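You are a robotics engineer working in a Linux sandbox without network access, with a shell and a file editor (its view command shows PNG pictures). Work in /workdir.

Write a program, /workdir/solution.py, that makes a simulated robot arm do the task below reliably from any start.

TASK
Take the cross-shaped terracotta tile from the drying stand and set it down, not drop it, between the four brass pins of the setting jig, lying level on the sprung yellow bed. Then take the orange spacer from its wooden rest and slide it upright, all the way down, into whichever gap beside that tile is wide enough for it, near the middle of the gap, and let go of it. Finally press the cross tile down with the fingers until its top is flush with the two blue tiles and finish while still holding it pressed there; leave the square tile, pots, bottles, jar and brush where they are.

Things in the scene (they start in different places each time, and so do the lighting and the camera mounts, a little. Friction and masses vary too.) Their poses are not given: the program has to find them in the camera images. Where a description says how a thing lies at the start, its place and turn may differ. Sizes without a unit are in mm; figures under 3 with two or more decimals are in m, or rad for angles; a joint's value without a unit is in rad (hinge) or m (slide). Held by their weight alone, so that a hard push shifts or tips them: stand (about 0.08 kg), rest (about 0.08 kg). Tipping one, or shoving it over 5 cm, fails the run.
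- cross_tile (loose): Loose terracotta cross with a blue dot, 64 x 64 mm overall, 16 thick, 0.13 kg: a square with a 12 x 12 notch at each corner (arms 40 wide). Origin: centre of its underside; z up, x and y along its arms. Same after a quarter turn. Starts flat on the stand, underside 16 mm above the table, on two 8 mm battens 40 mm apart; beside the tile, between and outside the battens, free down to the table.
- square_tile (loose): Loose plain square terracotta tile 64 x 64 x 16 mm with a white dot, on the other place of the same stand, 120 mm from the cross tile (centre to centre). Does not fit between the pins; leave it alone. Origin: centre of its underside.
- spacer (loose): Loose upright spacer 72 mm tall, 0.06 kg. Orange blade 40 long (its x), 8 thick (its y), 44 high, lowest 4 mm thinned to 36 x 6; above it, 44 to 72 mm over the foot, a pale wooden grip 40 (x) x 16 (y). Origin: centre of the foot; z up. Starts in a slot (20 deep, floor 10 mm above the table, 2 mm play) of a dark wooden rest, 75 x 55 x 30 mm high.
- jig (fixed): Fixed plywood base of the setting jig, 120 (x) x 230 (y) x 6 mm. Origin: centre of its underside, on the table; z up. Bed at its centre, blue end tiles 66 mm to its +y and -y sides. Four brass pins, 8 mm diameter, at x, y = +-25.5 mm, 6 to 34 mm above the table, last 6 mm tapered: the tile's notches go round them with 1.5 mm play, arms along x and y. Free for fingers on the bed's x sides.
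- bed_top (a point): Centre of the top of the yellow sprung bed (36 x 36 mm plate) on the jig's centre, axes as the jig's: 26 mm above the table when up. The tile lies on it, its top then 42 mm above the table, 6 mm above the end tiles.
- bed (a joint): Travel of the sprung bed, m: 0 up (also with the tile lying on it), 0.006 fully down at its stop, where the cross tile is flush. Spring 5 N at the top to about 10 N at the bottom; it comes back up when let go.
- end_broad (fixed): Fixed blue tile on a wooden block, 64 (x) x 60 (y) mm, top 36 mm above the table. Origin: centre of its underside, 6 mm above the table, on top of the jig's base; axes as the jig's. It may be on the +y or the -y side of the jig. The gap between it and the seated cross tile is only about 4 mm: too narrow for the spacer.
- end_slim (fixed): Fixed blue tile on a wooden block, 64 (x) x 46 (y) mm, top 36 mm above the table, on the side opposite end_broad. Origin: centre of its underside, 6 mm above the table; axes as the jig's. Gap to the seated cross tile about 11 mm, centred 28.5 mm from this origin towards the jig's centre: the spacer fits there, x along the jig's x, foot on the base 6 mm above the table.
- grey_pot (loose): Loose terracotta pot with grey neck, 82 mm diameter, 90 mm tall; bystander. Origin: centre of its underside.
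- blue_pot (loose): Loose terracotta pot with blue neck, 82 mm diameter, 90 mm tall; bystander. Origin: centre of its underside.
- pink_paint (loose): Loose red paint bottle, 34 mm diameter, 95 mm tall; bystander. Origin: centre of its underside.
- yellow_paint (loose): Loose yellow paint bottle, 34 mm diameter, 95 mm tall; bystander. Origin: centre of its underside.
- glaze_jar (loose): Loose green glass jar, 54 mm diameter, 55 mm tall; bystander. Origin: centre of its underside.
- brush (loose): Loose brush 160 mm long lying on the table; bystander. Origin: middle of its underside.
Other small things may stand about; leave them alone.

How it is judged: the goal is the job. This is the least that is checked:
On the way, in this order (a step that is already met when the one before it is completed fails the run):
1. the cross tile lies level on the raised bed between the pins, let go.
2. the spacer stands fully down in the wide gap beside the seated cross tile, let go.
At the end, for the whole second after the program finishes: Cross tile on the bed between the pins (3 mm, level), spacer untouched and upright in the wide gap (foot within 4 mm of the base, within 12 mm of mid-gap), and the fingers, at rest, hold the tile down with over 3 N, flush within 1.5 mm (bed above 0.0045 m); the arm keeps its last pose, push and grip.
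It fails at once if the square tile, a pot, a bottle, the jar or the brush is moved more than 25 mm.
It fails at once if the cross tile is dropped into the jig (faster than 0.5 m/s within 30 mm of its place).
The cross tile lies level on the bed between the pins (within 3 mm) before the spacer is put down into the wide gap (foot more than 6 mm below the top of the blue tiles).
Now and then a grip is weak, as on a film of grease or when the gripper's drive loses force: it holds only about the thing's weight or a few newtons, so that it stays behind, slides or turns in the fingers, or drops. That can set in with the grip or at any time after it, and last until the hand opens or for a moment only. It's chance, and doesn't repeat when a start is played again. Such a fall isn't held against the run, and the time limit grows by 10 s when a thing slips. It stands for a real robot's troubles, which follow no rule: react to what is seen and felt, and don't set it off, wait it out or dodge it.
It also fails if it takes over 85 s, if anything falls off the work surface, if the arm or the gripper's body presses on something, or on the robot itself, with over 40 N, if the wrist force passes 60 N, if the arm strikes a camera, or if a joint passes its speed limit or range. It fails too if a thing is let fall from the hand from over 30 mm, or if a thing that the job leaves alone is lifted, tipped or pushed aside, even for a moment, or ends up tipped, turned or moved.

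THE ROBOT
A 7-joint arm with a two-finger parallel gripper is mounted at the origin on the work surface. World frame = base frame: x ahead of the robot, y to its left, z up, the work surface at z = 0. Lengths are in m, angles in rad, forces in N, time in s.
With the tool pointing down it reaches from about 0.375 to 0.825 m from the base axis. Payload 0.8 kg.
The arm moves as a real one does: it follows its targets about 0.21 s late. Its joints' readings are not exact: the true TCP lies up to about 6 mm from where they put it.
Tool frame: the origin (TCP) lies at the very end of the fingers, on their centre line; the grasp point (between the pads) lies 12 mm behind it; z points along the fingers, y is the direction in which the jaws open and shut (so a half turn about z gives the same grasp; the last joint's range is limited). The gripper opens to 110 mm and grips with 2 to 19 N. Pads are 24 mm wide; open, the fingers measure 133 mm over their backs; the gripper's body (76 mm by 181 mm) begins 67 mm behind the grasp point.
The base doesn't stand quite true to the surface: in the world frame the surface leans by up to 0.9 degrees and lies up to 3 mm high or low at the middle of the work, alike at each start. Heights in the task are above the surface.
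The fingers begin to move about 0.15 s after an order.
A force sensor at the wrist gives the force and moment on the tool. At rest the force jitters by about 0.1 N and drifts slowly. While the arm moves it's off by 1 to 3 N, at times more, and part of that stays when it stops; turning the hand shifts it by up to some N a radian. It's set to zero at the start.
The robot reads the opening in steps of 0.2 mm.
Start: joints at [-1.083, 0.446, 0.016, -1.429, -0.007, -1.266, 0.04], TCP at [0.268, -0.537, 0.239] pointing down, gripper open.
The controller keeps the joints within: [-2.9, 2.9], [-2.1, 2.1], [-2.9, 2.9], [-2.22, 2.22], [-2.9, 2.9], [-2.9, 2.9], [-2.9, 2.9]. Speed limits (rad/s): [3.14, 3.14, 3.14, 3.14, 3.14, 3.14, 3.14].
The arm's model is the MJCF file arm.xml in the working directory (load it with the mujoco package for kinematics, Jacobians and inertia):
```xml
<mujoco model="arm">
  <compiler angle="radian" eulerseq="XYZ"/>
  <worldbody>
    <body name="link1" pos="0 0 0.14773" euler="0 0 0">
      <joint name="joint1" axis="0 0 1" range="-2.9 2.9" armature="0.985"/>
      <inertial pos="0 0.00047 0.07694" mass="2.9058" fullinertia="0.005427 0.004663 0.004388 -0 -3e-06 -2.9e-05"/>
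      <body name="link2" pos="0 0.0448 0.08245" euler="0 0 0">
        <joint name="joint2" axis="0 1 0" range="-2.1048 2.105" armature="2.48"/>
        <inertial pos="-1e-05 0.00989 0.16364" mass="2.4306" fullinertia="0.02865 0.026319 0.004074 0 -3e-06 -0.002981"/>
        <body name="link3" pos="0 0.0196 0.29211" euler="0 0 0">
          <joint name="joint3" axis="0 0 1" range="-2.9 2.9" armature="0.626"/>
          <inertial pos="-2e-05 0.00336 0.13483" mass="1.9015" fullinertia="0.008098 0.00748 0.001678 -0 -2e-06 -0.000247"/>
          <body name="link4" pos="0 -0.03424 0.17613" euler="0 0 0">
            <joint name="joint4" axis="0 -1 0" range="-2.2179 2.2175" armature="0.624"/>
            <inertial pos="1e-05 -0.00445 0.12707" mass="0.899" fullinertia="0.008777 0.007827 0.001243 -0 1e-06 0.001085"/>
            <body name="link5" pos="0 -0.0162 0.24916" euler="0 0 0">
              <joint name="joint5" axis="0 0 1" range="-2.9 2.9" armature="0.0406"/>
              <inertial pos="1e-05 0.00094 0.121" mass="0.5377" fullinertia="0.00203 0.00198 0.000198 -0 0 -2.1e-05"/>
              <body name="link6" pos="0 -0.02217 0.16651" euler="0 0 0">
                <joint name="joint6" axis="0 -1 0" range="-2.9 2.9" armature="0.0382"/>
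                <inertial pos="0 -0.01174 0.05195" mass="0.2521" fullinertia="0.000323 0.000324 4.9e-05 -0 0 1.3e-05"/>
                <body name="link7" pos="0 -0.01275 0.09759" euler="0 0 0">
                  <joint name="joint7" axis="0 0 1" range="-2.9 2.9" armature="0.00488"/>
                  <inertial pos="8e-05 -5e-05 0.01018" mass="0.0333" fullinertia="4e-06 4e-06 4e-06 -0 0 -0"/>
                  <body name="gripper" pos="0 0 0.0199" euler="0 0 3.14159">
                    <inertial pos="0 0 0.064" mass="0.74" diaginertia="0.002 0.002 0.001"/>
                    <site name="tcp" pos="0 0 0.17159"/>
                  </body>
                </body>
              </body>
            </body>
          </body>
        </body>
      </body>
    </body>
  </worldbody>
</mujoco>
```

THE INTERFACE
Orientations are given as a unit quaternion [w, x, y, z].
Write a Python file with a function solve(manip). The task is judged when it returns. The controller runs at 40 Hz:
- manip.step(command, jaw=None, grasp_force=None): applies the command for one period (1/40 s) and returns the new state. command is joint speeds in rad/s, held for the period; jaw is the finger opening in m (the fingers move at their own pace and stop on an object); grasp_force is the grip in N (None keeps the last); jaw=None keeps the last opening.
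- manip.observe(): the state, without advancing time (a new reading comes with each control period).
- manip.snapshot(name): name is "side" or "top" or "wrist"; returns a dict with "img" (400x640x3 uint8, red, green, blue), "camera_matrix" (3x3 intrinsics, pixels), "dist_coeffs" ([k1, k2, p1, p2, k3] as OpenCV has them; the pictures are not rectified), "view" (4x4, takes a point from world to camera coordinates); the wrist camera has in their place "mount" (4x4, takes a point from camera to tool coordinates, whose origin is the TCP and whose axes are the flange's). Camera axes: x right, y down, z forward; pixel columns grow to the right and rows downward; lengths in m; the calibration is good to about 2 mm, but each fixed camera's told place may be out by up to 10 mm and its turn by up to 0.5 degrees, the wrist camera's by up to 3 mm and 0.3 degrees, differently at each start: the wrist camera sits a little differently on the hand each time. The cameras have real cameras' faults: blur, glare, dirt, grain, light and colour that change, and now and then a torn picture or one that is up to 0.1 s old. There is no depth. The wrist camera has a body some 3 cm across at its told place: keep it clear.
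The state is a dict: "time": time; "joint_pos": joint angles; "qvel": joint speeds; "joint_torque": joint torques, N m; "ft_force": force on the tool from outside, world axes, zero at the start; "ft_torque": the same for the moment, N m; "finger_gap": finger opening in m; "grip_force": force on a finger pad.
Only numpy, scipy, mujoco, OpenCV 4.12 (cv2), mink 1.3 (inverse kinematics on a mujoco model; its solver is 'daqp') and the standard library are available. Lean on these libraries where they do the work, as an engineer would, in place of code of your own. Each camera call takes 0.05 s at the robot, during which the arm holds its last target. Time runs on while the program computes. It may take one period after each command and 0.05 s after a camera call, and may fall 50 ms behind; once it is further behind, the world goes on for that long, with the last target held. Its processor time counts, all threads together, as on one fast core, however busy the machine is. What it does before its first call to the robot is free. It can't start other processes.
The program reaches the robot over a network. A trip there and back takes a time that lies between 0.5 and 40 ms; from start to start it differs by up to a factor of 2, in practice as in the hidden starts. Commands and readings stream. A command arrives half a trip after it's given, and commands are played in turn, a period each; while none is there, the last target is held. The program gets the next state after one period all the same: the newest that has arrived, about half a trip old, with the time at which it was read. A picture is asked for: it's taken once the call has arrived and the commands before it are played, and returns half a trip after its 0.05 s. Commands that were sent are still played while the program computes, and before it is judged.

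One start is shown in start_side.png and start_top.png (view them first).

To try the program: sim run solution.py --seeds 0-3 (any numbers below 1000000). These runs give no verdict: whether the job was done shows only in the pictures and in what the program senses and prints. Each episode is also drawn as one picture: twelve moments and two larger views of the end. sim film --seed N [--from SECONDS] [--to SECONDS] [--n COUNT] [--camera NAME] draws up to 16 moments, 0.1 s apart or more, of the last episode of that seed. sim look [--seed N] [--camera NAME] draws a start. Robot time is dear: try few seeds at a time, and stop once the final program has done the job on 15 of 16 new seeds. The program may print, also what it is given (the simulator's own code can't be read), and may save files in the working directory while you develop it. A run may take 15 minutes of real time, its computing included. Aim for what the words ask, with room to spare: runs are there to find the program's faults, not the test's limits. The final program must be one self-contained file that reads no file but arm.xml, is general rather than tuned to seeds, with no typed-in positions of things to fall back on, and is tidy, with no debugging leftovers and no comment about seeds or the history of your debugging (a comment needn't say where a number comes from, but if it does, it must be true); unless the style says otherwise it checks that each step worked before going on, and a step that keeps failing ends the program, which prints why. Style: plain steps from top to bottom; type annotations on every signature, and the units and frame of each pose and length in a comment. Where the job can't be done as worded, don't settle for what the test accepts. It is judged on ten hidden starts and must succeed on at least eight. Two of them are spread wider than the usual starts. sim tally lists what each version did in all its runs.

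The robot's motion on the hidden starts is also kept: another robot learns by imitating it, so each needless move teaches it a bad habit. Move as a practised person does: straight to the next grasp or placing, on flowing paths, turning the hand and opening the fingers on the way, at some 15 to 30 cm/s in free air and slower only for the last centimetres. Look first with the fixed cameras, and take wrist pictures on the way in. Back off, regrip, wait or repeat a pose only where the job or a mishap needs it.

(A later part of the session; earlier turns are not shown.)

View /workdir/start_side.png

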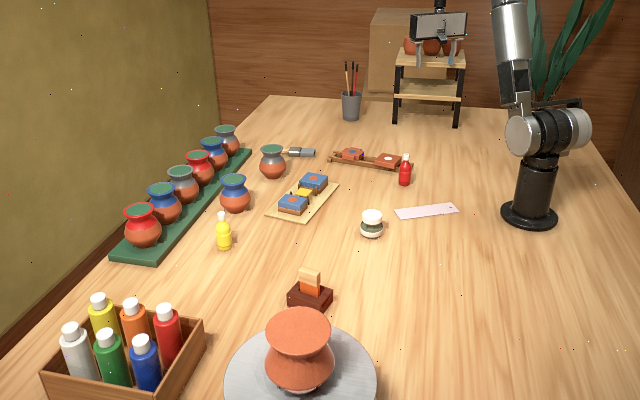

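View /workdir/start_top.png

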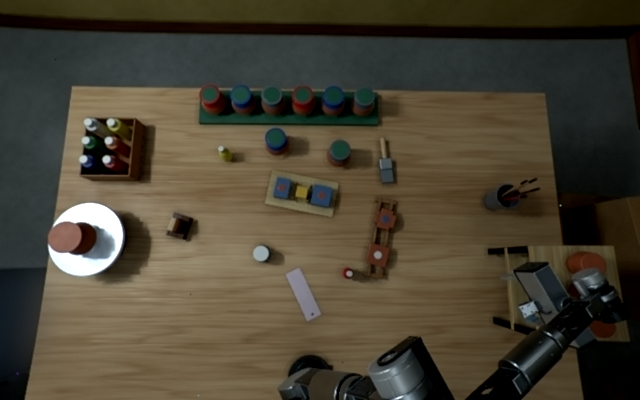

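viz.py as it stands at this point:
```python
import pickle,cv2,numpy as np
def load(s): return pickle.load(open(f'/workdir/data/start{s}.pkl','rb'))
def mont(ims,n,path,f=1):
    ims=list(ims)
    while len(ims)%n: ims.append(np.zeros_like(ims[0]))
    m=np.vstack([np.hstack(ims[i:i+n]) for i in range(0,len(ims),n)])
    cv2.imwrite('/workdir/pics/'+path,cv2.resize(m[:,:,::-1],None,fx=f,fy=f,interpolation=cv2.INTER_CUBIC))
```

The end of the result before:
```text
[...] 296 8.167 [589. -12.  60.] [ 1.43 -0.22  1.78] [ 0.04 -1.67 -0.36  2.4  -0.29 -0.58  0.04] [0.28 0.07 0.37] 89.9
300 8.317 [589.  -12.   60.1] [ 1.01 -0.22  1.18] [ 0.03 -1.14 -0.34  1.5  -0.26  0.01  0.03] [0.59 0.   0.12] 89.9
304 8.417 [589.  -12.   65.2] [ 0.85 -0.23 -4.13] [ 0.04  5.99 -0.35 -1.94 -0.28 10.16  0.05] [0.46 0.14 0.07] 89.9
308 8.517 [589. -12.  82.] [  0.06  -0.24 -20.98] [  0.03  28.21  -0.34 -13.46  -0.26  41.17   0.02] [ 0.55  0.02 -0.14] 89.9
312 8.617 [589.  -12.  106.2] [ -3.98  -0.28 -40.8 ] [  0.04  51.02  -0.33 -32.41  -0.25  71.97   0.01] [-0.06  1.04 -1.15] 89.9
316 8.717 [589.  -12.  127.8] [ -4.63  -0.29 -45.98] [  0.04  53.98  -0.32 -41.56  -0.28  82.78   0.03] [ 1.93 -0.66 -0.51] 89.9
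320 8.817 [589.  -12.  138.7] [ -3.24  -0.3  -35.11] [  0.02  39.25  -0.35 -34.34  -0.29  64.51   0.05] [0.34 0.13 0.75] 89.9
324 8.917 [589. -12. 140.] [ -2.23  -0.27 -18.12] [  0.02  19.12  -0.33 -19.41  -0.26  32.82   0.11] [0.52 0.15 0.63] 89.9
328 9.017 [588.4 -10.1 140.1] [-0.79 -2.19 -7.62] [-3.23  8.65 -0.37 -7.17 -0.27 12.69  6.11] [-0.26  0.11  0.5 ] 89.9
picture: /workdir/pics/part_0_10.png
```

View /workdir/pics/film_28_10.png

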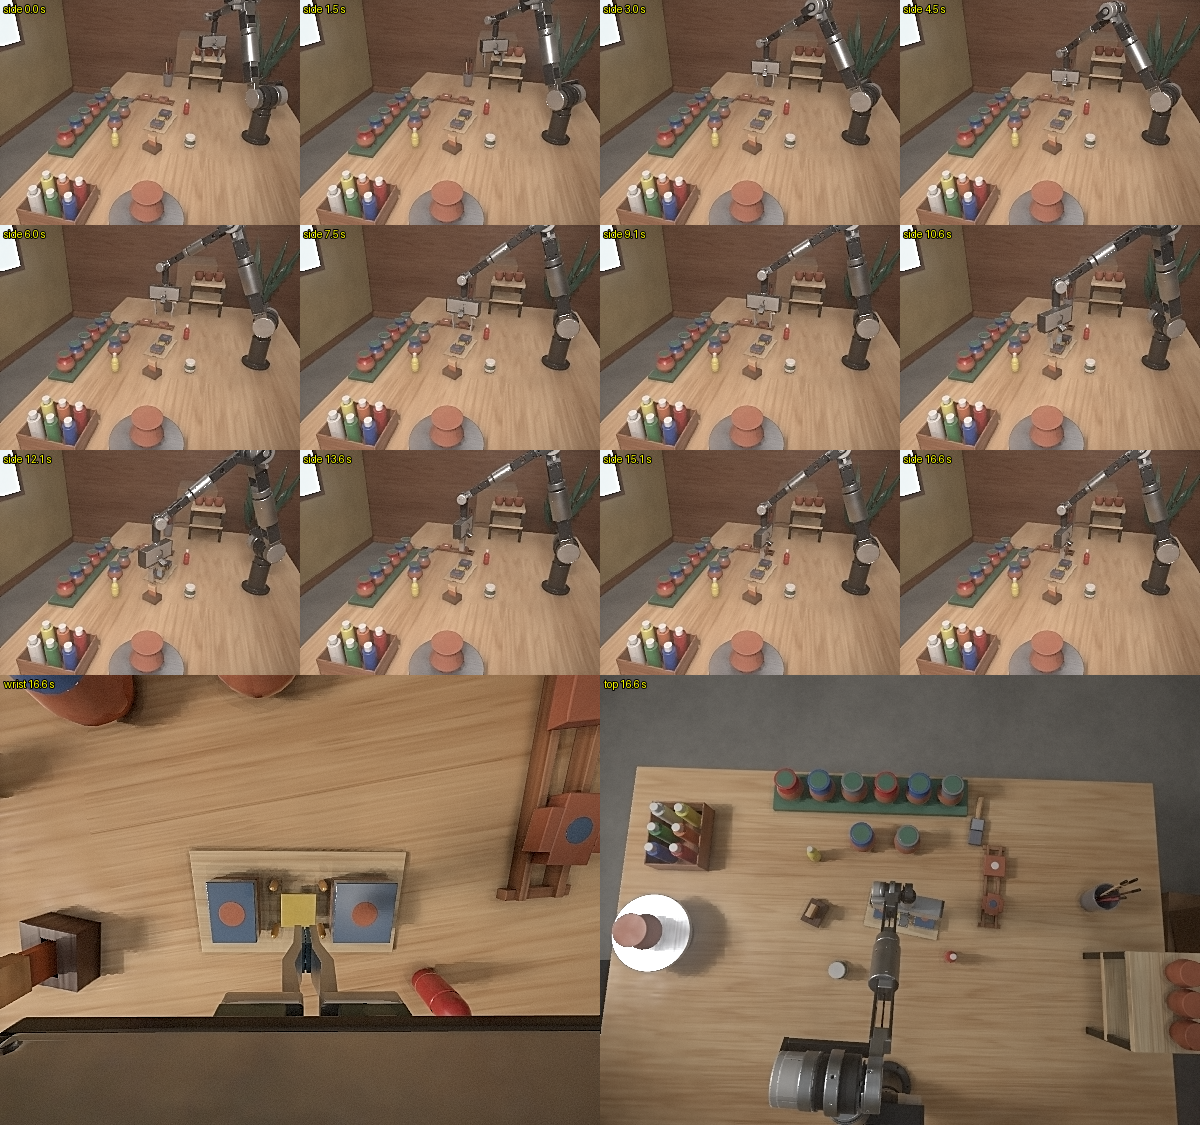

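```bash
cd /workdir; cat > part_vision.py <<'E'
"""Seat the cross tile in the jig, slide the spacer into the wide gap, press the tile flush.

Lengths are in m, angles in rad, forces in N and times in s. A pose is a 4x4 matrix that takes a
point from a thing's own frame to the world frame, unless its comment names another frame.
"""
from collections import deque
from dataclasses import dataclass
from itertools import product
from typing import Any, Callable, Sequence

import cv2
import mink
import mujoco
import numpy as np
from scipy.spatial.transform import Rotation

Array = np.ndarray
Numbers = Sequence[float] | Array


class Failure(Exception):
    """A step that could not be done; the text says why."""


# ---------------------------------------------------------------------------- geometry

def pose_at(x: float = 0.0, y: float = 0.0, z: float = 0.0, yaw: float = 0.0) -> Array:
    """A level pose: place in m, turn about z in rad."""
    c, s = np.cos(yaw), np.sin(yaw)
    return np.array([[c, -s, 0, x], [s, c, 0, y], [0, 0, 1, z], [0, 0, 0, 1]])


def motion(twist: Numbers) -> Array:
    """The rigid motion made of a shift (first three, m) and a rotation vector (last three, rad)."""
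    pose = pose_at(*twist[:3])
    pose[:3, :3] = cv2.Rodrigues(np.asarray(twist[3:], float))[0]
    return pose


def transform(pose: Array, points: Array) -> Array:
    """Points (..., 3), m, taken from the pose's own frame to its parent frame."""
    return points @ pose[:3, :3].T + pose[:3, 3]


def relative(frame: Array, pose: Array) -> Array:
    """The pose as seen from the given frame."""
    return np.linalg.inv(frame) @ pose


def yaw_of(pose: Array) -> float:
    """Heading of the pose's x axis, rad."""
    return float(np.arctan2(pose[1, 0], pose[0, 0]))


def tilt_of(pose: Array) -> float:
    """Angle between the pose's z axis and its parent's, rad."""
    return float(np.arccos(np.clip(pose[2, 2], -1, 1)))


def levelled(pose: Array) -> Array:
    """The pose with its tilt taken out."""
    return pose_at(*pose[:3, 3], yaw_of(pose))


def wrap(angle: float, period: float = 2 * np.pi) -> float:
    """The angle, rad, brought within half a period of zero."""
    return (angle + period / 2) % period - period / 2


def box(xs: Numbers, ys: Numbers, zs: Numbers) -> Array:
    """The eight corners of a box with the given limits, m."""
    return np.array(list(product(xs, ys, zs)))


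# ---------------------------------------------------------------------------- what things look like

# Colour filters on red, green, blue. Pictures are scaled so that the bare table is (1, 1, 1);
# each filter then rises by about 1 from outside to inside an edge of its kind.
BLUE = np.array([-1.0, 0.0, 1.0])
TERRACOTTA = np.array([2.6, -2.6, 0.0])
YELLOW = np.array([0.4, 0.8, -1.0])
RED = np.array([1.8, -1.8, 0.0])
ORANGE = np.array([1.5, -0.5, -1.0])
GREEN = np.array([-1.6, 1.6, 0.0])
WHITE = np.array([0.0, 0.3, 0.5])
PALE = np.array([0.45, 0.45, 0.3])

# An outline is an array of such edge samples, in the thing's own frame (m). The normal points out
# of the face; wall is the height of the like-coloured side below the edge.
EDGE = np.dtype([("point", float, 3), ("normal", float, 3), ("filter", float, 3), ("wall", float)])


def edge(start: Numbers, end: Numbers, normal: Numbers, colour: Array, wall: float = 0.0) -> Array:
    """Samples about every 3 mm along a straight edge, clear of its ends (thing's frame, m)."""
    start, end = np.asarray(start, float), np.asarray(end, float)
    count = max(1, round(np.linalg.norm(end - start) / 0.003) - 1)
    shares = np.linspace(0, 1, count + 2)[1:-1]
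    return np.array([(start + s * (end - start), normal, colour, wall) for s in shares], EDGE)


def polygon(corners: Array, z: float, colour: Array, wall: float) -> Array:
    """Outline of a level face at height z with anticlockwise corners (thing's frame, m)."""
    sides = []
    for a, b in zip(corners, np.roll(corners, -1, axis=0)):
        dx, dy = (b - a) / np.linalg.norm(b - a)
        sides.append(edge([*a, z], [*b, z], [dy, -dx, 0], colour, wall))
    return np.concatenate(sides)


def rectangle(centre: Numbers, size: Numbers, colour: Array, wall: float) -> Array:
    """Outline of a level rectangle: centre (x, y, z) and size (x, y) in the thing's frame, m."""
    corners = np.array([[-1, -1], [1, -1], [1, 1], [-1, 1]]) * np.asarray(size) / 2
    return polygon(corners + centre[:2], centre[2], colour, wall)


def disc(centre: Numbers, radius: float, colour: Array, count: int = 48) -> Array:
    """Outline of a level disc: centre (x, y, z) and radius in the thing's frame, m."""
    turns = np.linspace(0, 2 * np.pi, count, endpoint=False)
    normals = np.c_[np.cos(turns), np.sin(turns), np.zeros(count)]
    return np.array([(centre + radius * n, n, colour, 0.0) for n in normals], EDGE)


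# Sizes of the things, m. The jig's y axis is taken to point to the slim end tile.
TILE_WIDTH, TILE_THICKNESS, STAND_HEIGHT = 0.064, 0.016, 0.016
BED_HEIGHT, BED_TRAVEL, BASE_HEIGHT, END_HEIGHT = 0.026, 0.006, 0.006, 0.036
SLIM_EDGE = 0.043                       # y of the slim tile's inner edge, jig frame
GRIP_THICKNESS, BLADE_HEIGHT, SPACER_HEIGHT, SLOT_FLOOR = 0.016, 0.044, 0.072, 0.010
DOT_RADIUS = 0.012

CROSS_ARM = np.array([[0.032, -0.020], [0.032, 0.020], [0.020, 0.020]])
CROSS = np.vstack([CROSS_ARM @ pose_at(yaw=k * np.pi / 2)[:2, :2].T for k in range(4)])
TILE = np.concatenate([polygon(CROSS, TILE_THICKNESS, TERRACOTTA, TILE_THICKNESS),
                       disc([0, 0, TILE_THICKNESS], DOT_RADIUS, BLUE)])
JIG = np.concatenate([rectangle([0, 0.066, END_HEIGHT], [0.064, 0.046], BLUE, 0.008),
                      rectangle([0, -0.066, END_HEIGHT], [0.064, 0.060], BLUE, 0.008),
                      disc([0, 0.066, END_HEIGHT], DOT_RADIUS, -BLUE),
                      disc([0, -0.066, END_HEIGHT], DOT_RADIUS, -BLUE),
                      rectangle([0, 0, BED_HEIGHT], [0.036, 0.036], YELLOW, 0.004)])
GRIP_TOP = rectangle([0, 0, SPACER_HEIGHT], [0.040, GRIP_THICKNESS], PALE, 0.028)
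# The spacer in its rest, in the spacer's frame.
RESTING_SPACER = np.concatenate([rectangle([0, 0, 0.020], [0.075, 0.055], -PALE, 0.030),
                                 GRIP_TOP, GRIP_TOP])


# ---------------------------------------------------------------------------- seeing

class Picture:
    """A colour-balanced camera picture, with the camera's pose and a mask of what is hidden."""

    def __init__(self, shot: dict[str, Any], view: Array) -> None:
        """view takes a point from the world to the camera frame."""
        self.view, self.matrix = view, shot["camera_matrix"]
        self.distortion = np.asarray(shot["dist_coeffs"], float)
        self.eye = np.linalg.inv(view)[:3, 3]       # world frame, m
        table = np.median(shot["img"][100:300:5, 130:510:5].reshape(-1, 3), axis=0)
        smooth = cv2.GaussianBlur(shot["img"].astype(np.float32), (5, 5), 0.8)
        self.image = cv2.transform(smooth, np.diag(1 / np.maximum(table, 5)))
        self.open = np.ones(self.image.shape[:2], np.uint8)

    def project(self, points: Array) -> Array:
        """Pixels (..., 2) at which world points (..., 3), m, appear."""
        local = transform(self.view, points)
        rays = local[..., :2] / np.maximum(local[..., 2:], 1e-3)
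        k1, k2, _, _, k3 = self.distortion
        r2 = rays[..., :1] ** 2 + rays[..., 1:] ** 2
        rays = rays * (1 + r2 * (k1 + r2 * (k2 + r2 * k3)))
        return rays * np.diag(self.matrix)[:2] + self.matrix[:2, 2]

    def hide(self, pose: Array, corners: Array) -> None:
        """Mask the pixels covered by a convex solid with these corners (its own frame, m)."""
        pixels = np.clip(self.project(transform(pose, corners)), -5000, 5000)
        cv2.fillConvexPoly(self.open, cv2.convexHull(np.int32(np.round(pixels))), 0)

    def sample(self, pixels: Array) -> tuple[Array, Array]:
        """Colours at a 2-D array of pixels, and whether each of them is in plain view."""
        pixels = np.float32(pixels)
        return (cv2.remap(self.image, pixels, None, cv2.INTER_LINEAR, borderMode=cv2.BORDER_REPLICATE),
                cv2.remap(self.open, pixels, None, cv2.INTER_NEAREST) > 0)


@dataclass
class Sighting:
    pose: Array
    score: float        # share of the visible outline that the picture bears out, 0 to 1


def search(picture: Picture, outline: Array, around: Array, reach: Numbers, turn: float,
           cell: float, count: int = 1) -> list[Array]:
    """The level poses whose outlines match the picture best, the best first.

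    Tries a grid of step cell (m) within reach (world x, y, m) and turn (rad) of the pose around.
    """
    outline = outline[::3]
    radius = np.linalg.norm(outline["point"][:, :2], axis=1).max()
    margin = int(radius / cell) + 2
    nx, ny = (int(r / cell) for r in reach)
    xs = around[0, 3] + cell * np.arange(-nx - margin, nx + margin + 1)
    ys = around[1, 3] + cell * np.arange(-ny - margin, ny + margin + 1)
    grid = np.stack([*np.meshgrid(xs, ys), np.zeros((len(ys), len(xs)))], axis=-1)

    # For each face height and colour: how strongly an edge of each direction shows in each cell.
    faces, face_of = np.unique(np.c_[outline["point"][:, 2], outline["filter"]], axis=0,
                               return_inverse=True)
    directions = np.arange(16) * np.pi / 8
    strength = []
    for face in faces:
        colours, seen = picture.sample(picture.project(grid + [0, 0, around[2, 3] + face[0]]))
        level = colours @ np.float32(face[1:])
        gx, gy = (cv2.Sobel(level, cv2.CV_32F, *d, scale=-0.25) * seen for d in ((1, 0), (0, 1)))
        size = np.hypot(gx, gy) + 1e-6
        cosines = [(gx * float(np.cos(d)) + gy * float(np.sin(d))) / size for d in directions]
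        strength.append([np.int16(100 * c * c * c * size / (size + 0.12)) for c in cosines])

    steps = int(np.ceil(turn * radius / (2 * cell))) if turn else 0
    yaws = yaw_of(around) + np.linspace(-turn, turn, 2 * steps + 1)
    scores = np.zeros((len(yaws), 2 * ny + 1, 2 * nx + 1), np.int16)
    for score, yaw in zip(scores, yaws):
        cells = np.round(transform(pose_at(yaw=yaw), outline["point"]) / cell).astype(int) + margin
        facing = np.arctan2(outline["normal"][:, 1], outline["normal"][:, 0]) + yaw
        for face, (i, j, _), k in zip(face_of, cells, np.round(facing * 8 / np.pi).astype(int) % 16):
            score += strength[face][k][j:j + 2 * ny + 1, i:i + 2 * nx + 1]

    best, poses = scores.max(axis=0), []
    for _ in range(count):
        j, i = np.unravel_index(best.argmax(), best.shape)
        poses.append(pose_at(xs[i + margin], ys[j + margin], around[2, 3], yaws[scores[:, j, i].argmax()]))
        cv2.circle(best, (int(i), int(j)), int(0.02 / cell), -30000, -1)
    return poses


def measure_edges(picture: Picture, outline: Array, pose: Array, span: int) -> tuple[Array, ...]:
    """Look for each edge sample within span pixels across the place where the pose puts it.

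    Returns the usable samples, their pixel normals, and the offsets (pixels) and strengths found.
    """
    points = transform(pose, outline["point"])
    normals = outline["normal"] @ pose[:3, :3].T
    pixels = picture.project(points)
    along = picture.project(points + 0.001 * np.cross(pose[:3, 2], normals)) - pixels
    across = along[:, ::-1] * [1, -1] / (np.linalg.norm(along, axis=1, keepdims=True) + 1e-9)
    across *= np.sign(np.sum(across * (picture.project(points + 0.001 * normals) - pixels), 1))[:, None]

    # Where a thing's side shows, its colour ends at the foot of that side rather than at the edge.
    foot = picture.project(points - outline["wall"][:, None] * pose[:3, 2])
    side = np.sum((foot - pixels) * across, axis=1)

    offsets = np.arange(-span - 2, span + 3)
    colours, seen = picture.sample(pixels[:, None] + offsets[None, :, None] * across[:, None])
    profile = np.einsum("nkc,nc->nk", colours, outline["filter"])
    steps = profile[:, :-2] - profile[:, 2:]
    peak = 1 + np.argmax(steps[:, 1:-1] * np.exp(-0.3 * (offsets[2:-2] / span) ** 2), axis=1)
    before, at, after = (steps[np.arange(len(steps)), peak + k] for k in (-1, 0, 1))
    found = offsets[peak + 1] + np.clip((after - before) / np.maximum(4 * at - 2 * (before + after), 1e-6), -1, 1)
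    usable = seen.all(axis=1) & (side < 1.5)
    return outline[usable], across[usable], found[usable], np.clip(at[usable] / 0.15, 0, 1)


def fit(picture: Picture, outline: Array, guess: Array, spread: Numbers) -> Sighting:
    """Adjust a pose until the outline lies on the picture's edges.

    spread is how far the guess may be off along (m) and about (rad) the thing's own axes.
    """
    twist, score = np.zeros(6), 0.0
    for span, tolerance in ((4, 2.0), (3, 1.0), (2, 0.6), (2, 0.6)):       # pixels
        pose = guess @ motion(twist)
        edges, across, misses, strengths = measure_edges(picture, outline, pose, span)
        if len(edges) < len(outline) / 6:
            return Sighting(pose, 0.0)
        moved = [picture.project(transform(guess @ motion(twist + d), edges["point"]))
                 for d in 1e-4 * np.eye(7, 6)]
        jacobian = np.sum((np.array(moved[:6]) - moved[6]) * across, axis=2).T / 1e-4
        prior = np.diag(1 / np.square(spread))
        change = np.zeros(6)
        for _ in range(4):
            weights = strengths / (1 + ((misses - jacobian @ change) / tolerance) ** 2)
            weighted = jacobian.T * weights
            change = np.linalg.solve(weighted @ jacobian + prior, weighted @ misses - prior @ twist)
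        twist += change
        score = float(np.mean(strengths * (np.abs(misses - jacobian @ change) < 1.0)))
    return Sighting(guess @ motion(twist), score)
E
cat > t1.py <<'E'
from part_vision import *
from viz import *
import time,sys
cv2.setNumThreads(1); np.set_printoptions(precision=3,suppress=True,linewidth=200)
def draw(im,pic,o,pose,f):
    for u in pic.project(transform(pose,o['point'])): cv2.circle(im,tuple(np.int32((u+.5)*f)),1,(0,255,0),-1)
if __name__=='__main__':
  cam=sys.argv[1]
  for name,o,z,turn in [('jig',JIG,0,np.pi),('tile',TILE,.016,np.pi/4),('rest',RESTING_SPACER,.01,np.pi/2)]:
    for s in range(24):
        sh=load(s)[cam][0]; t=time.time(); p=Picture(sh,sh['view'])
        c=search(p,o,pose_at(.52,0,z),(.28,.55),turn,.004,3); t1=time.time()-t
        r=[fit(p,o,g,[.01,.01,1e-4,1e-4,1e-4,.2]) for g in c]
        print(name,s,*[np.r_[x.pose[:2,3],yaw_of(x.pose),x.score] for x in r],round(t1,2),round(time.time()-t,2))
E
python t1.py top
```

```text
jig 0 [ 0.523  0.012 -0.253  0.75 ] [ 0.543  0.003 -0.569  0.373] [0.502 0.013 0.066 0.426] 0.11 0.13
jig 1 [0.434 0.074 0.227 0.754] [0.414 0.064 0.547 0.473] [ 0.456  0.074 -0.102  0.419] 0.1 0.11
jig 2 [ 0.625  0.047 -0.211  0.668] [0.604 0.048 0.085 0.459] [ 0.641  0.177 -0.045  0.521] 0.09 0.1
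jig 3 [0.525 0.086 0.04  0.666] [0.503 0.08  0.361 0.44 ] [ 0.532 -0.045 -3.054  0.41 ] 0.09 0.1
jig 4 [ 0.517 -0.027 -0.065  0.525] [ 0.493 -0.029  0.248  0.437] [ 0.516 -0.157 -3.072  0.351] 0.09 0.1
jig 5 [ 0.591 -0.009 -0.063  0.896] [ 0.612 -0.015 -0.382  0.458] [ 0.57  -0.013  0.265  0.435] 0.1 0.11
jig 6 [ 0.612  0.088 -3.07   0.716] [0.591 0.092 2.897 0.45 ] [ 0.612  0.219 -0.062  0.415] 0.11 0.12
jig 7 [ 0.574  0.008 -0.139  0.671] [0.553 0.006 0.182 0.477] [ 0.594  0.    -0.462  0.399] 0.12 0.14
jig 8 [ 0.43  -0.012 -2.996  0.619] [ 0.409 -0.011  2.969  0.462] [0.421 0.118 0.002 0.414] 0.09 0.1
jig 9 [ 0.472 -0.069 -3.107  0.606] [ 0.451 -0.066  2.872  0.517] [ 0.533 -0.014 -1.736  0.407] 0.1 0.12
jig 10 [ 0.504 -0.036 -0.189  0.52 ] [ 0.483 -0.035  0.128  0.418] [ 0.477 -0.164  2.909  0.348] 0.11 0.12
jig 11 [0.543 0.008 2.908 0.868] [0.523 0.017 2.588 0.445] [ 0.564  0.007 -3.054  0.415] 0.1 0.11
jig 12 [ 0.446  0.164 -0.161  0.685] [ 0.465  0.156 -0.488  0.418] [0.424 0.164 0.152 0.486] 0.1 0.11
jig 13 [ 0.457  0.071 -0.112  0.722] [0.439 0.071 0.151 0.458] [ 0.448 -0.059  3.111  0.453] 0.1 0.11
jig 14 [ 0.618  0.044 -2.954  0.721] [ 0.668  0.131 -1.225  0.501] [0.597 0.045 3.009 0.458] 0.1 0.11
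jig 15 [ 0.515 -0.018  2.912  0.667] [ 0.496 -0.008  2.595  0.472] [ 0.537 -0.018 -3.046  0.448] 0.1 0.11
jig 16 [ 0.615 -0.022 -0.076  0.626] [ 0.594 -0.024  0.247  0.501] [ 0.675 -0.087 -1.57   0.452] 0.1 0.12
jig 17 [ 0.506  0.09  -3.042  0.754] [0.485 0.092 2.936 0.455] [ 0.526  0.096 -2.719  0.44 ] 0.1 0.11
jig 18 [0.654 0.059 0.088 0.656] [ 0.667 -0.072 -3.027  0.444] [0.633 0.053 0.407 0.484] 0.1 0.11
jig 19 [0.458 0.178 2.933 0.66 ] [ 0.477  0.177 -3.054  0.411] [ 0.48   0.307 -0.13   0.347] 0.1 0.12
jig 20 [ 0.516 -0.028 -3.134  0.77 ] [ 0.496 -0.024  2.847  0.461] [ 0.517  0.104 -0.013  0.348] 0.1 0.12
jig 21 [ 0.501 -0.047  2.922  0.646] [ 0.481 -0.038  2.618  0.461] [ 0.522 -0.047 -3.029  0.441] 0.09 0.1
jig 22 [ 0.474  0.016 -3.076  0.68 ] [ 0.495  0.014 -0.255  0.436] [ 0.473  0.148 -0.04   0.332] 0.09 0.1
jig 23 [ 0.47   0.131 -0.207  0.531] [ 0.489  0.124 -0.504  0.473] [0.433 0.006 2.753 0.425] 0.1 0.11
tile 0 [ 0.336 -0.264  0.419  0.653] [ 0.446 -0.218  0.385  0.539] [ 0.387 -0.133 -0.253  0.23 ] 0.02 0.03
tile 1 [ 0.507 -0.268  0.535  0.677] [ 0.616 -0.219 -0.778  0.744] [ 0.391 -0.149  0.602  0.243] 0.02 0.03
tile 2 [ 0.662 -0.373  0.189  0.622] [ 0.542 -0.376 -0.387  0.722] [ 0.386 -0.2   -0.41   0.293] 0.01 0.02
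tile 3 [ 0.378 -0.195  0.452  0.517] [ 0.498 -0.176 -0.209  0.768] [ 0.496 -0.292  0.112  0.428] 0.02 0.03
tile 4 [ 0.465 -0.29  -0.313  0.636] [ 0.584 -0.288 -0.027  0.631] [ 0.354 -0.199  0.522  0.257] 0.02 0.03
tile 5 [ 0.373 -0.385 -0.329  0.77 ] [ 0.482 -0.431 -0.402  0.658] [ 0.39  -0.149  0.587  0.238] 0.02 0.03
tile 6 [ 0.499 -0.305 -0.63   0.648] [ 0.388 -0.256 -0.593  0.686] [ 0.389 -0.148 -0.791  0.283] 0.01 0.02
tile 7 [ 0.546 -0.336 -0.485  0.557] [ 0.429 -0.329 -0.517  0.666] [ 0.339 -0.207  0.569  0.246] 0.02 0.03
tile 8 [ 0.496 -0.173  0.034  0.534] [ 0.378 -0.187  0.035  0.714] [ 0.404  0.034 -0.394  0.459] 0.01 0.02
tile 9 [ 0.51  -0.362 -0.501  0.565] [ 0.627 -0.337  0.602  0.601] [ 0.332 -0.212 -0.053  0.358] 0.02 0.03
tile 10 [ 0.656 -0.313 -0.347  0.58 ] [ 0.536 -0.303 -0.495  0.713] [ 0.375 -0.187  0.501  0.233] 0.01 0.02
tile 11 [ 0.435 -0.263  0.108  0.673] [ 0.321 -0.294  0.112  0.674] [ 0.329 -0.176  0.466  0.311] 0.02 0.03
tile 12 [ 0.421 -0.346  0.016  0.597] [ 0.536 -0.314 -0.362  0.529] [ 0.34  -0.229 -0.505  0.32 ] 0.01 0.02
tile 13 [ 0.405 -0.217 -0.438  0.641] [ 0.528 -0.22  -0.257  0.548] [ 0.394 -0.144 -0.011  0.226] 0.02 0.03
tile 14 [ 0.371 -0.16  -0.311  0.732] [ 0.489 -0.189 -0.346  0.831] [ 0.333 -0.251 -0.475  0.293] 0.01 0.02
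tile 15 [ 0.561 -0.41   0.176  0.667] [ 0.439 -0.405  0.184  0.849] [ 0.361 -0.177 -0.539  0.273] 0.02 0.02
tile 16 [ 0.49  -0.318 -0.464  0.694] [ 0.602 -0.36  -0.249  0.587] [ 0.315 -0.176  0.526  0.251] 0.01 0.02
tile 17 [ 0.687 -0.373 -0.176  0.55 ] [ 0.569 -0.368 -0.108  0.707] [ 0.363 -0.149 -0.589  0.223] 0.02 0.02
tile 18 [ 0.49  -0.341 -0.814  0.65 ] [ 0.39  -0.277 -0.345  0.664] [ 0.33  -0.175  0.247  0.243] 0.01 0.02
tile 19 [ 0.479 -0.275 -0.125  0.575] [ 0.595 -0.257 -0.331  0.627] [ 0.402 -0.195  0.539  0.29 ] 0.02 0.03
tile 20 [ 0.34  -0.308 -0.604  0.696] [ 0.458 -0.342 -0.551  0.616] [ 0.361 -0.181  0.673  0.279] 0.01 0.02
tile 21 [ 0.334 -0.286 -0.112  0.637] [ 0.446 -0.334 -0.113  0.758] [ 0.359 -0.138 -0.251  0.307] 0.02 0.03
tile 22 [ 0.421 -0.398 -0.096  0.597] [ 0.538 -0.371 -0.112  0.615] [ 0.349 -0.186 -0.05   0.327] 0.01 0.02
tile 23 [ 0.472 -0.25  -0.185  0.645] [ 0.352 -0.245  0.056  0.809] [ 0.376 -0.162 -0.065  0.257] 0.02 0.03
rest 0 [0.488 0.474 0.307 0.695] [ 0.783 -0.255 -0.029  0.35 ] [0.523 0.014 1.28  0.409] 0.02 0.03
rest 1 [ 0.501  0.361 -0.661  0.624] [ 0.665  0.148 -1.29   0.408] [0.362 0.141 1.733 0.503] 0.02 0.03
rest 2 [ 0.559  0.356 -0.385  0.763] [ 0.674  0.188 -1.634  0.413] [0.655 0.213 1.578 0.451] 0.02 0.03
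rest 3 [0.513 0.402 0.008 0.712] [ 0.521  0.09  -1.493  0.483] [ 0.666 -0.081  0.032  0.458] 0.02 0.03
rest 4 [ 0.512 -0.023 -1.706  0.585] [ 0.719 -0.193 -0.143  0.509] [ 0.515 -0.287 -0.025  0.578] 0.02 0.03
rest 5 [ 0.516  0.258 -0.36   0.786] [ 0.588 -0.006 -1.604  0.735] [ 0.749 -0.219 -0.239  0.327] 0.02 0.03
rest 6 [0.585 0.278 0.108 0.74 ] [0.608 0.086 1.584 0.573] [ 0.453 -0.284 -0.523  0.404] 0.02 0.03
rest 7 [0.406 0.433 0.162 0.763] [0.569 0.011 1.427 0.648] [ 0.587  0.061 -1.681  0.581] 0.02 0.03
rest 8 [ 0.51   0.321 -0.15   0.837] [ 0.427 -0.014 -1.447  0.527] [ 0.42   0.045 -1.475  0.449] 0.02 0.03
rest 9 [ 0.474 -0.012 -1.545  0.519] [ 0.47  -0.071  1.58   0.507] [ 0.59   0.341 -0.885  0.576] 0.02 0.03
rest 10 [ 0.498  0.236 -0.423  0.806] [ 0.504 -0.032  1.291  0.617] [0.507 0.019 1.461 0.492] 0.02 0.03
rest 11 [0.54  0.006 1.309 0.624] [ 0.695 -0.265 -0.288  0.471] [ 0.367 -0.278  0.163  0.466] 0.02 0.03
rest 12 [ 0.358 -0.343 -1.292  0.511] [ 0.451  0.226 -0.161  0.565] [0.389 0.138 1.177 0.526] 0.02 0.03
rest 13 [0.56  0.252 0.065 0.839] [ 0.457 -0.224  0.011  0.598] [ 0.715 -0.199 -0.335  0.66 ] 0.02 0.03
rest 14 [ 0.341  0.41  -0.405  0.653] [ 0.419 -0.179 -0.238  0.54 ] [ 0.663 -0.157 -0.14   0.569] 0.02 0.03
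rest 15 [0.429 0.312 0.267 0.786] [ 0.515 -0.017 -1.798  0.573] [ 0.498 -0.012  1.427  0.493] 0.02 0.03
rest 16 [ 0.589  0.272 -0.334  0.735] [ 0.709  0.105 -0.868  0.418] [ 0.602  0.027 -0.099  0.445] 0.02 0.03
rest 17 [0.593 0.369 0.274 0.753] [ 0.504  0.087 -1.582  0.666] [ 0.55   0.007 -1.448  0.432] 0.02 0.03
rest 18 [0.465 0.413 0.064 0.446] [ 0.428 -0.308 -0.619  0.46 ] [ 0.68  -0.403 -0.86   0.394] 0.02 0.03
rest 19 [0.422 0.372 0.395 0.684] [0.458 0.175 1.332 0.506] [ 0.731 -0.207 -0.487  0.643] 0.02 0.03
rest 20 [ 0.515  0.214 -0.107  0.877] [ 0.515 -0.03  -1.614  0.585] [0.516 0.016 0.058 0.451] 0.02 0.03
rest 21 [0.542 0.417 0.025 0.666] [ 0.499 -0.047  1.303  0.468] [ 0.507 -0.002 -0.201  0.455] 0.02 0.03
rest 22 [0.56  0.429 0.692 0.83 ] [0.561 0.429 0.695 0.83 ] [ 0.504  0.105 -1.483  0.535] 0.02 0.03
rest 23 [0.403 0.327 0.345 0.816] [0.491 0.034 1.394 0.536] [ 0.407 -0.248 -0.067  0.437] 0.02 0.03
```

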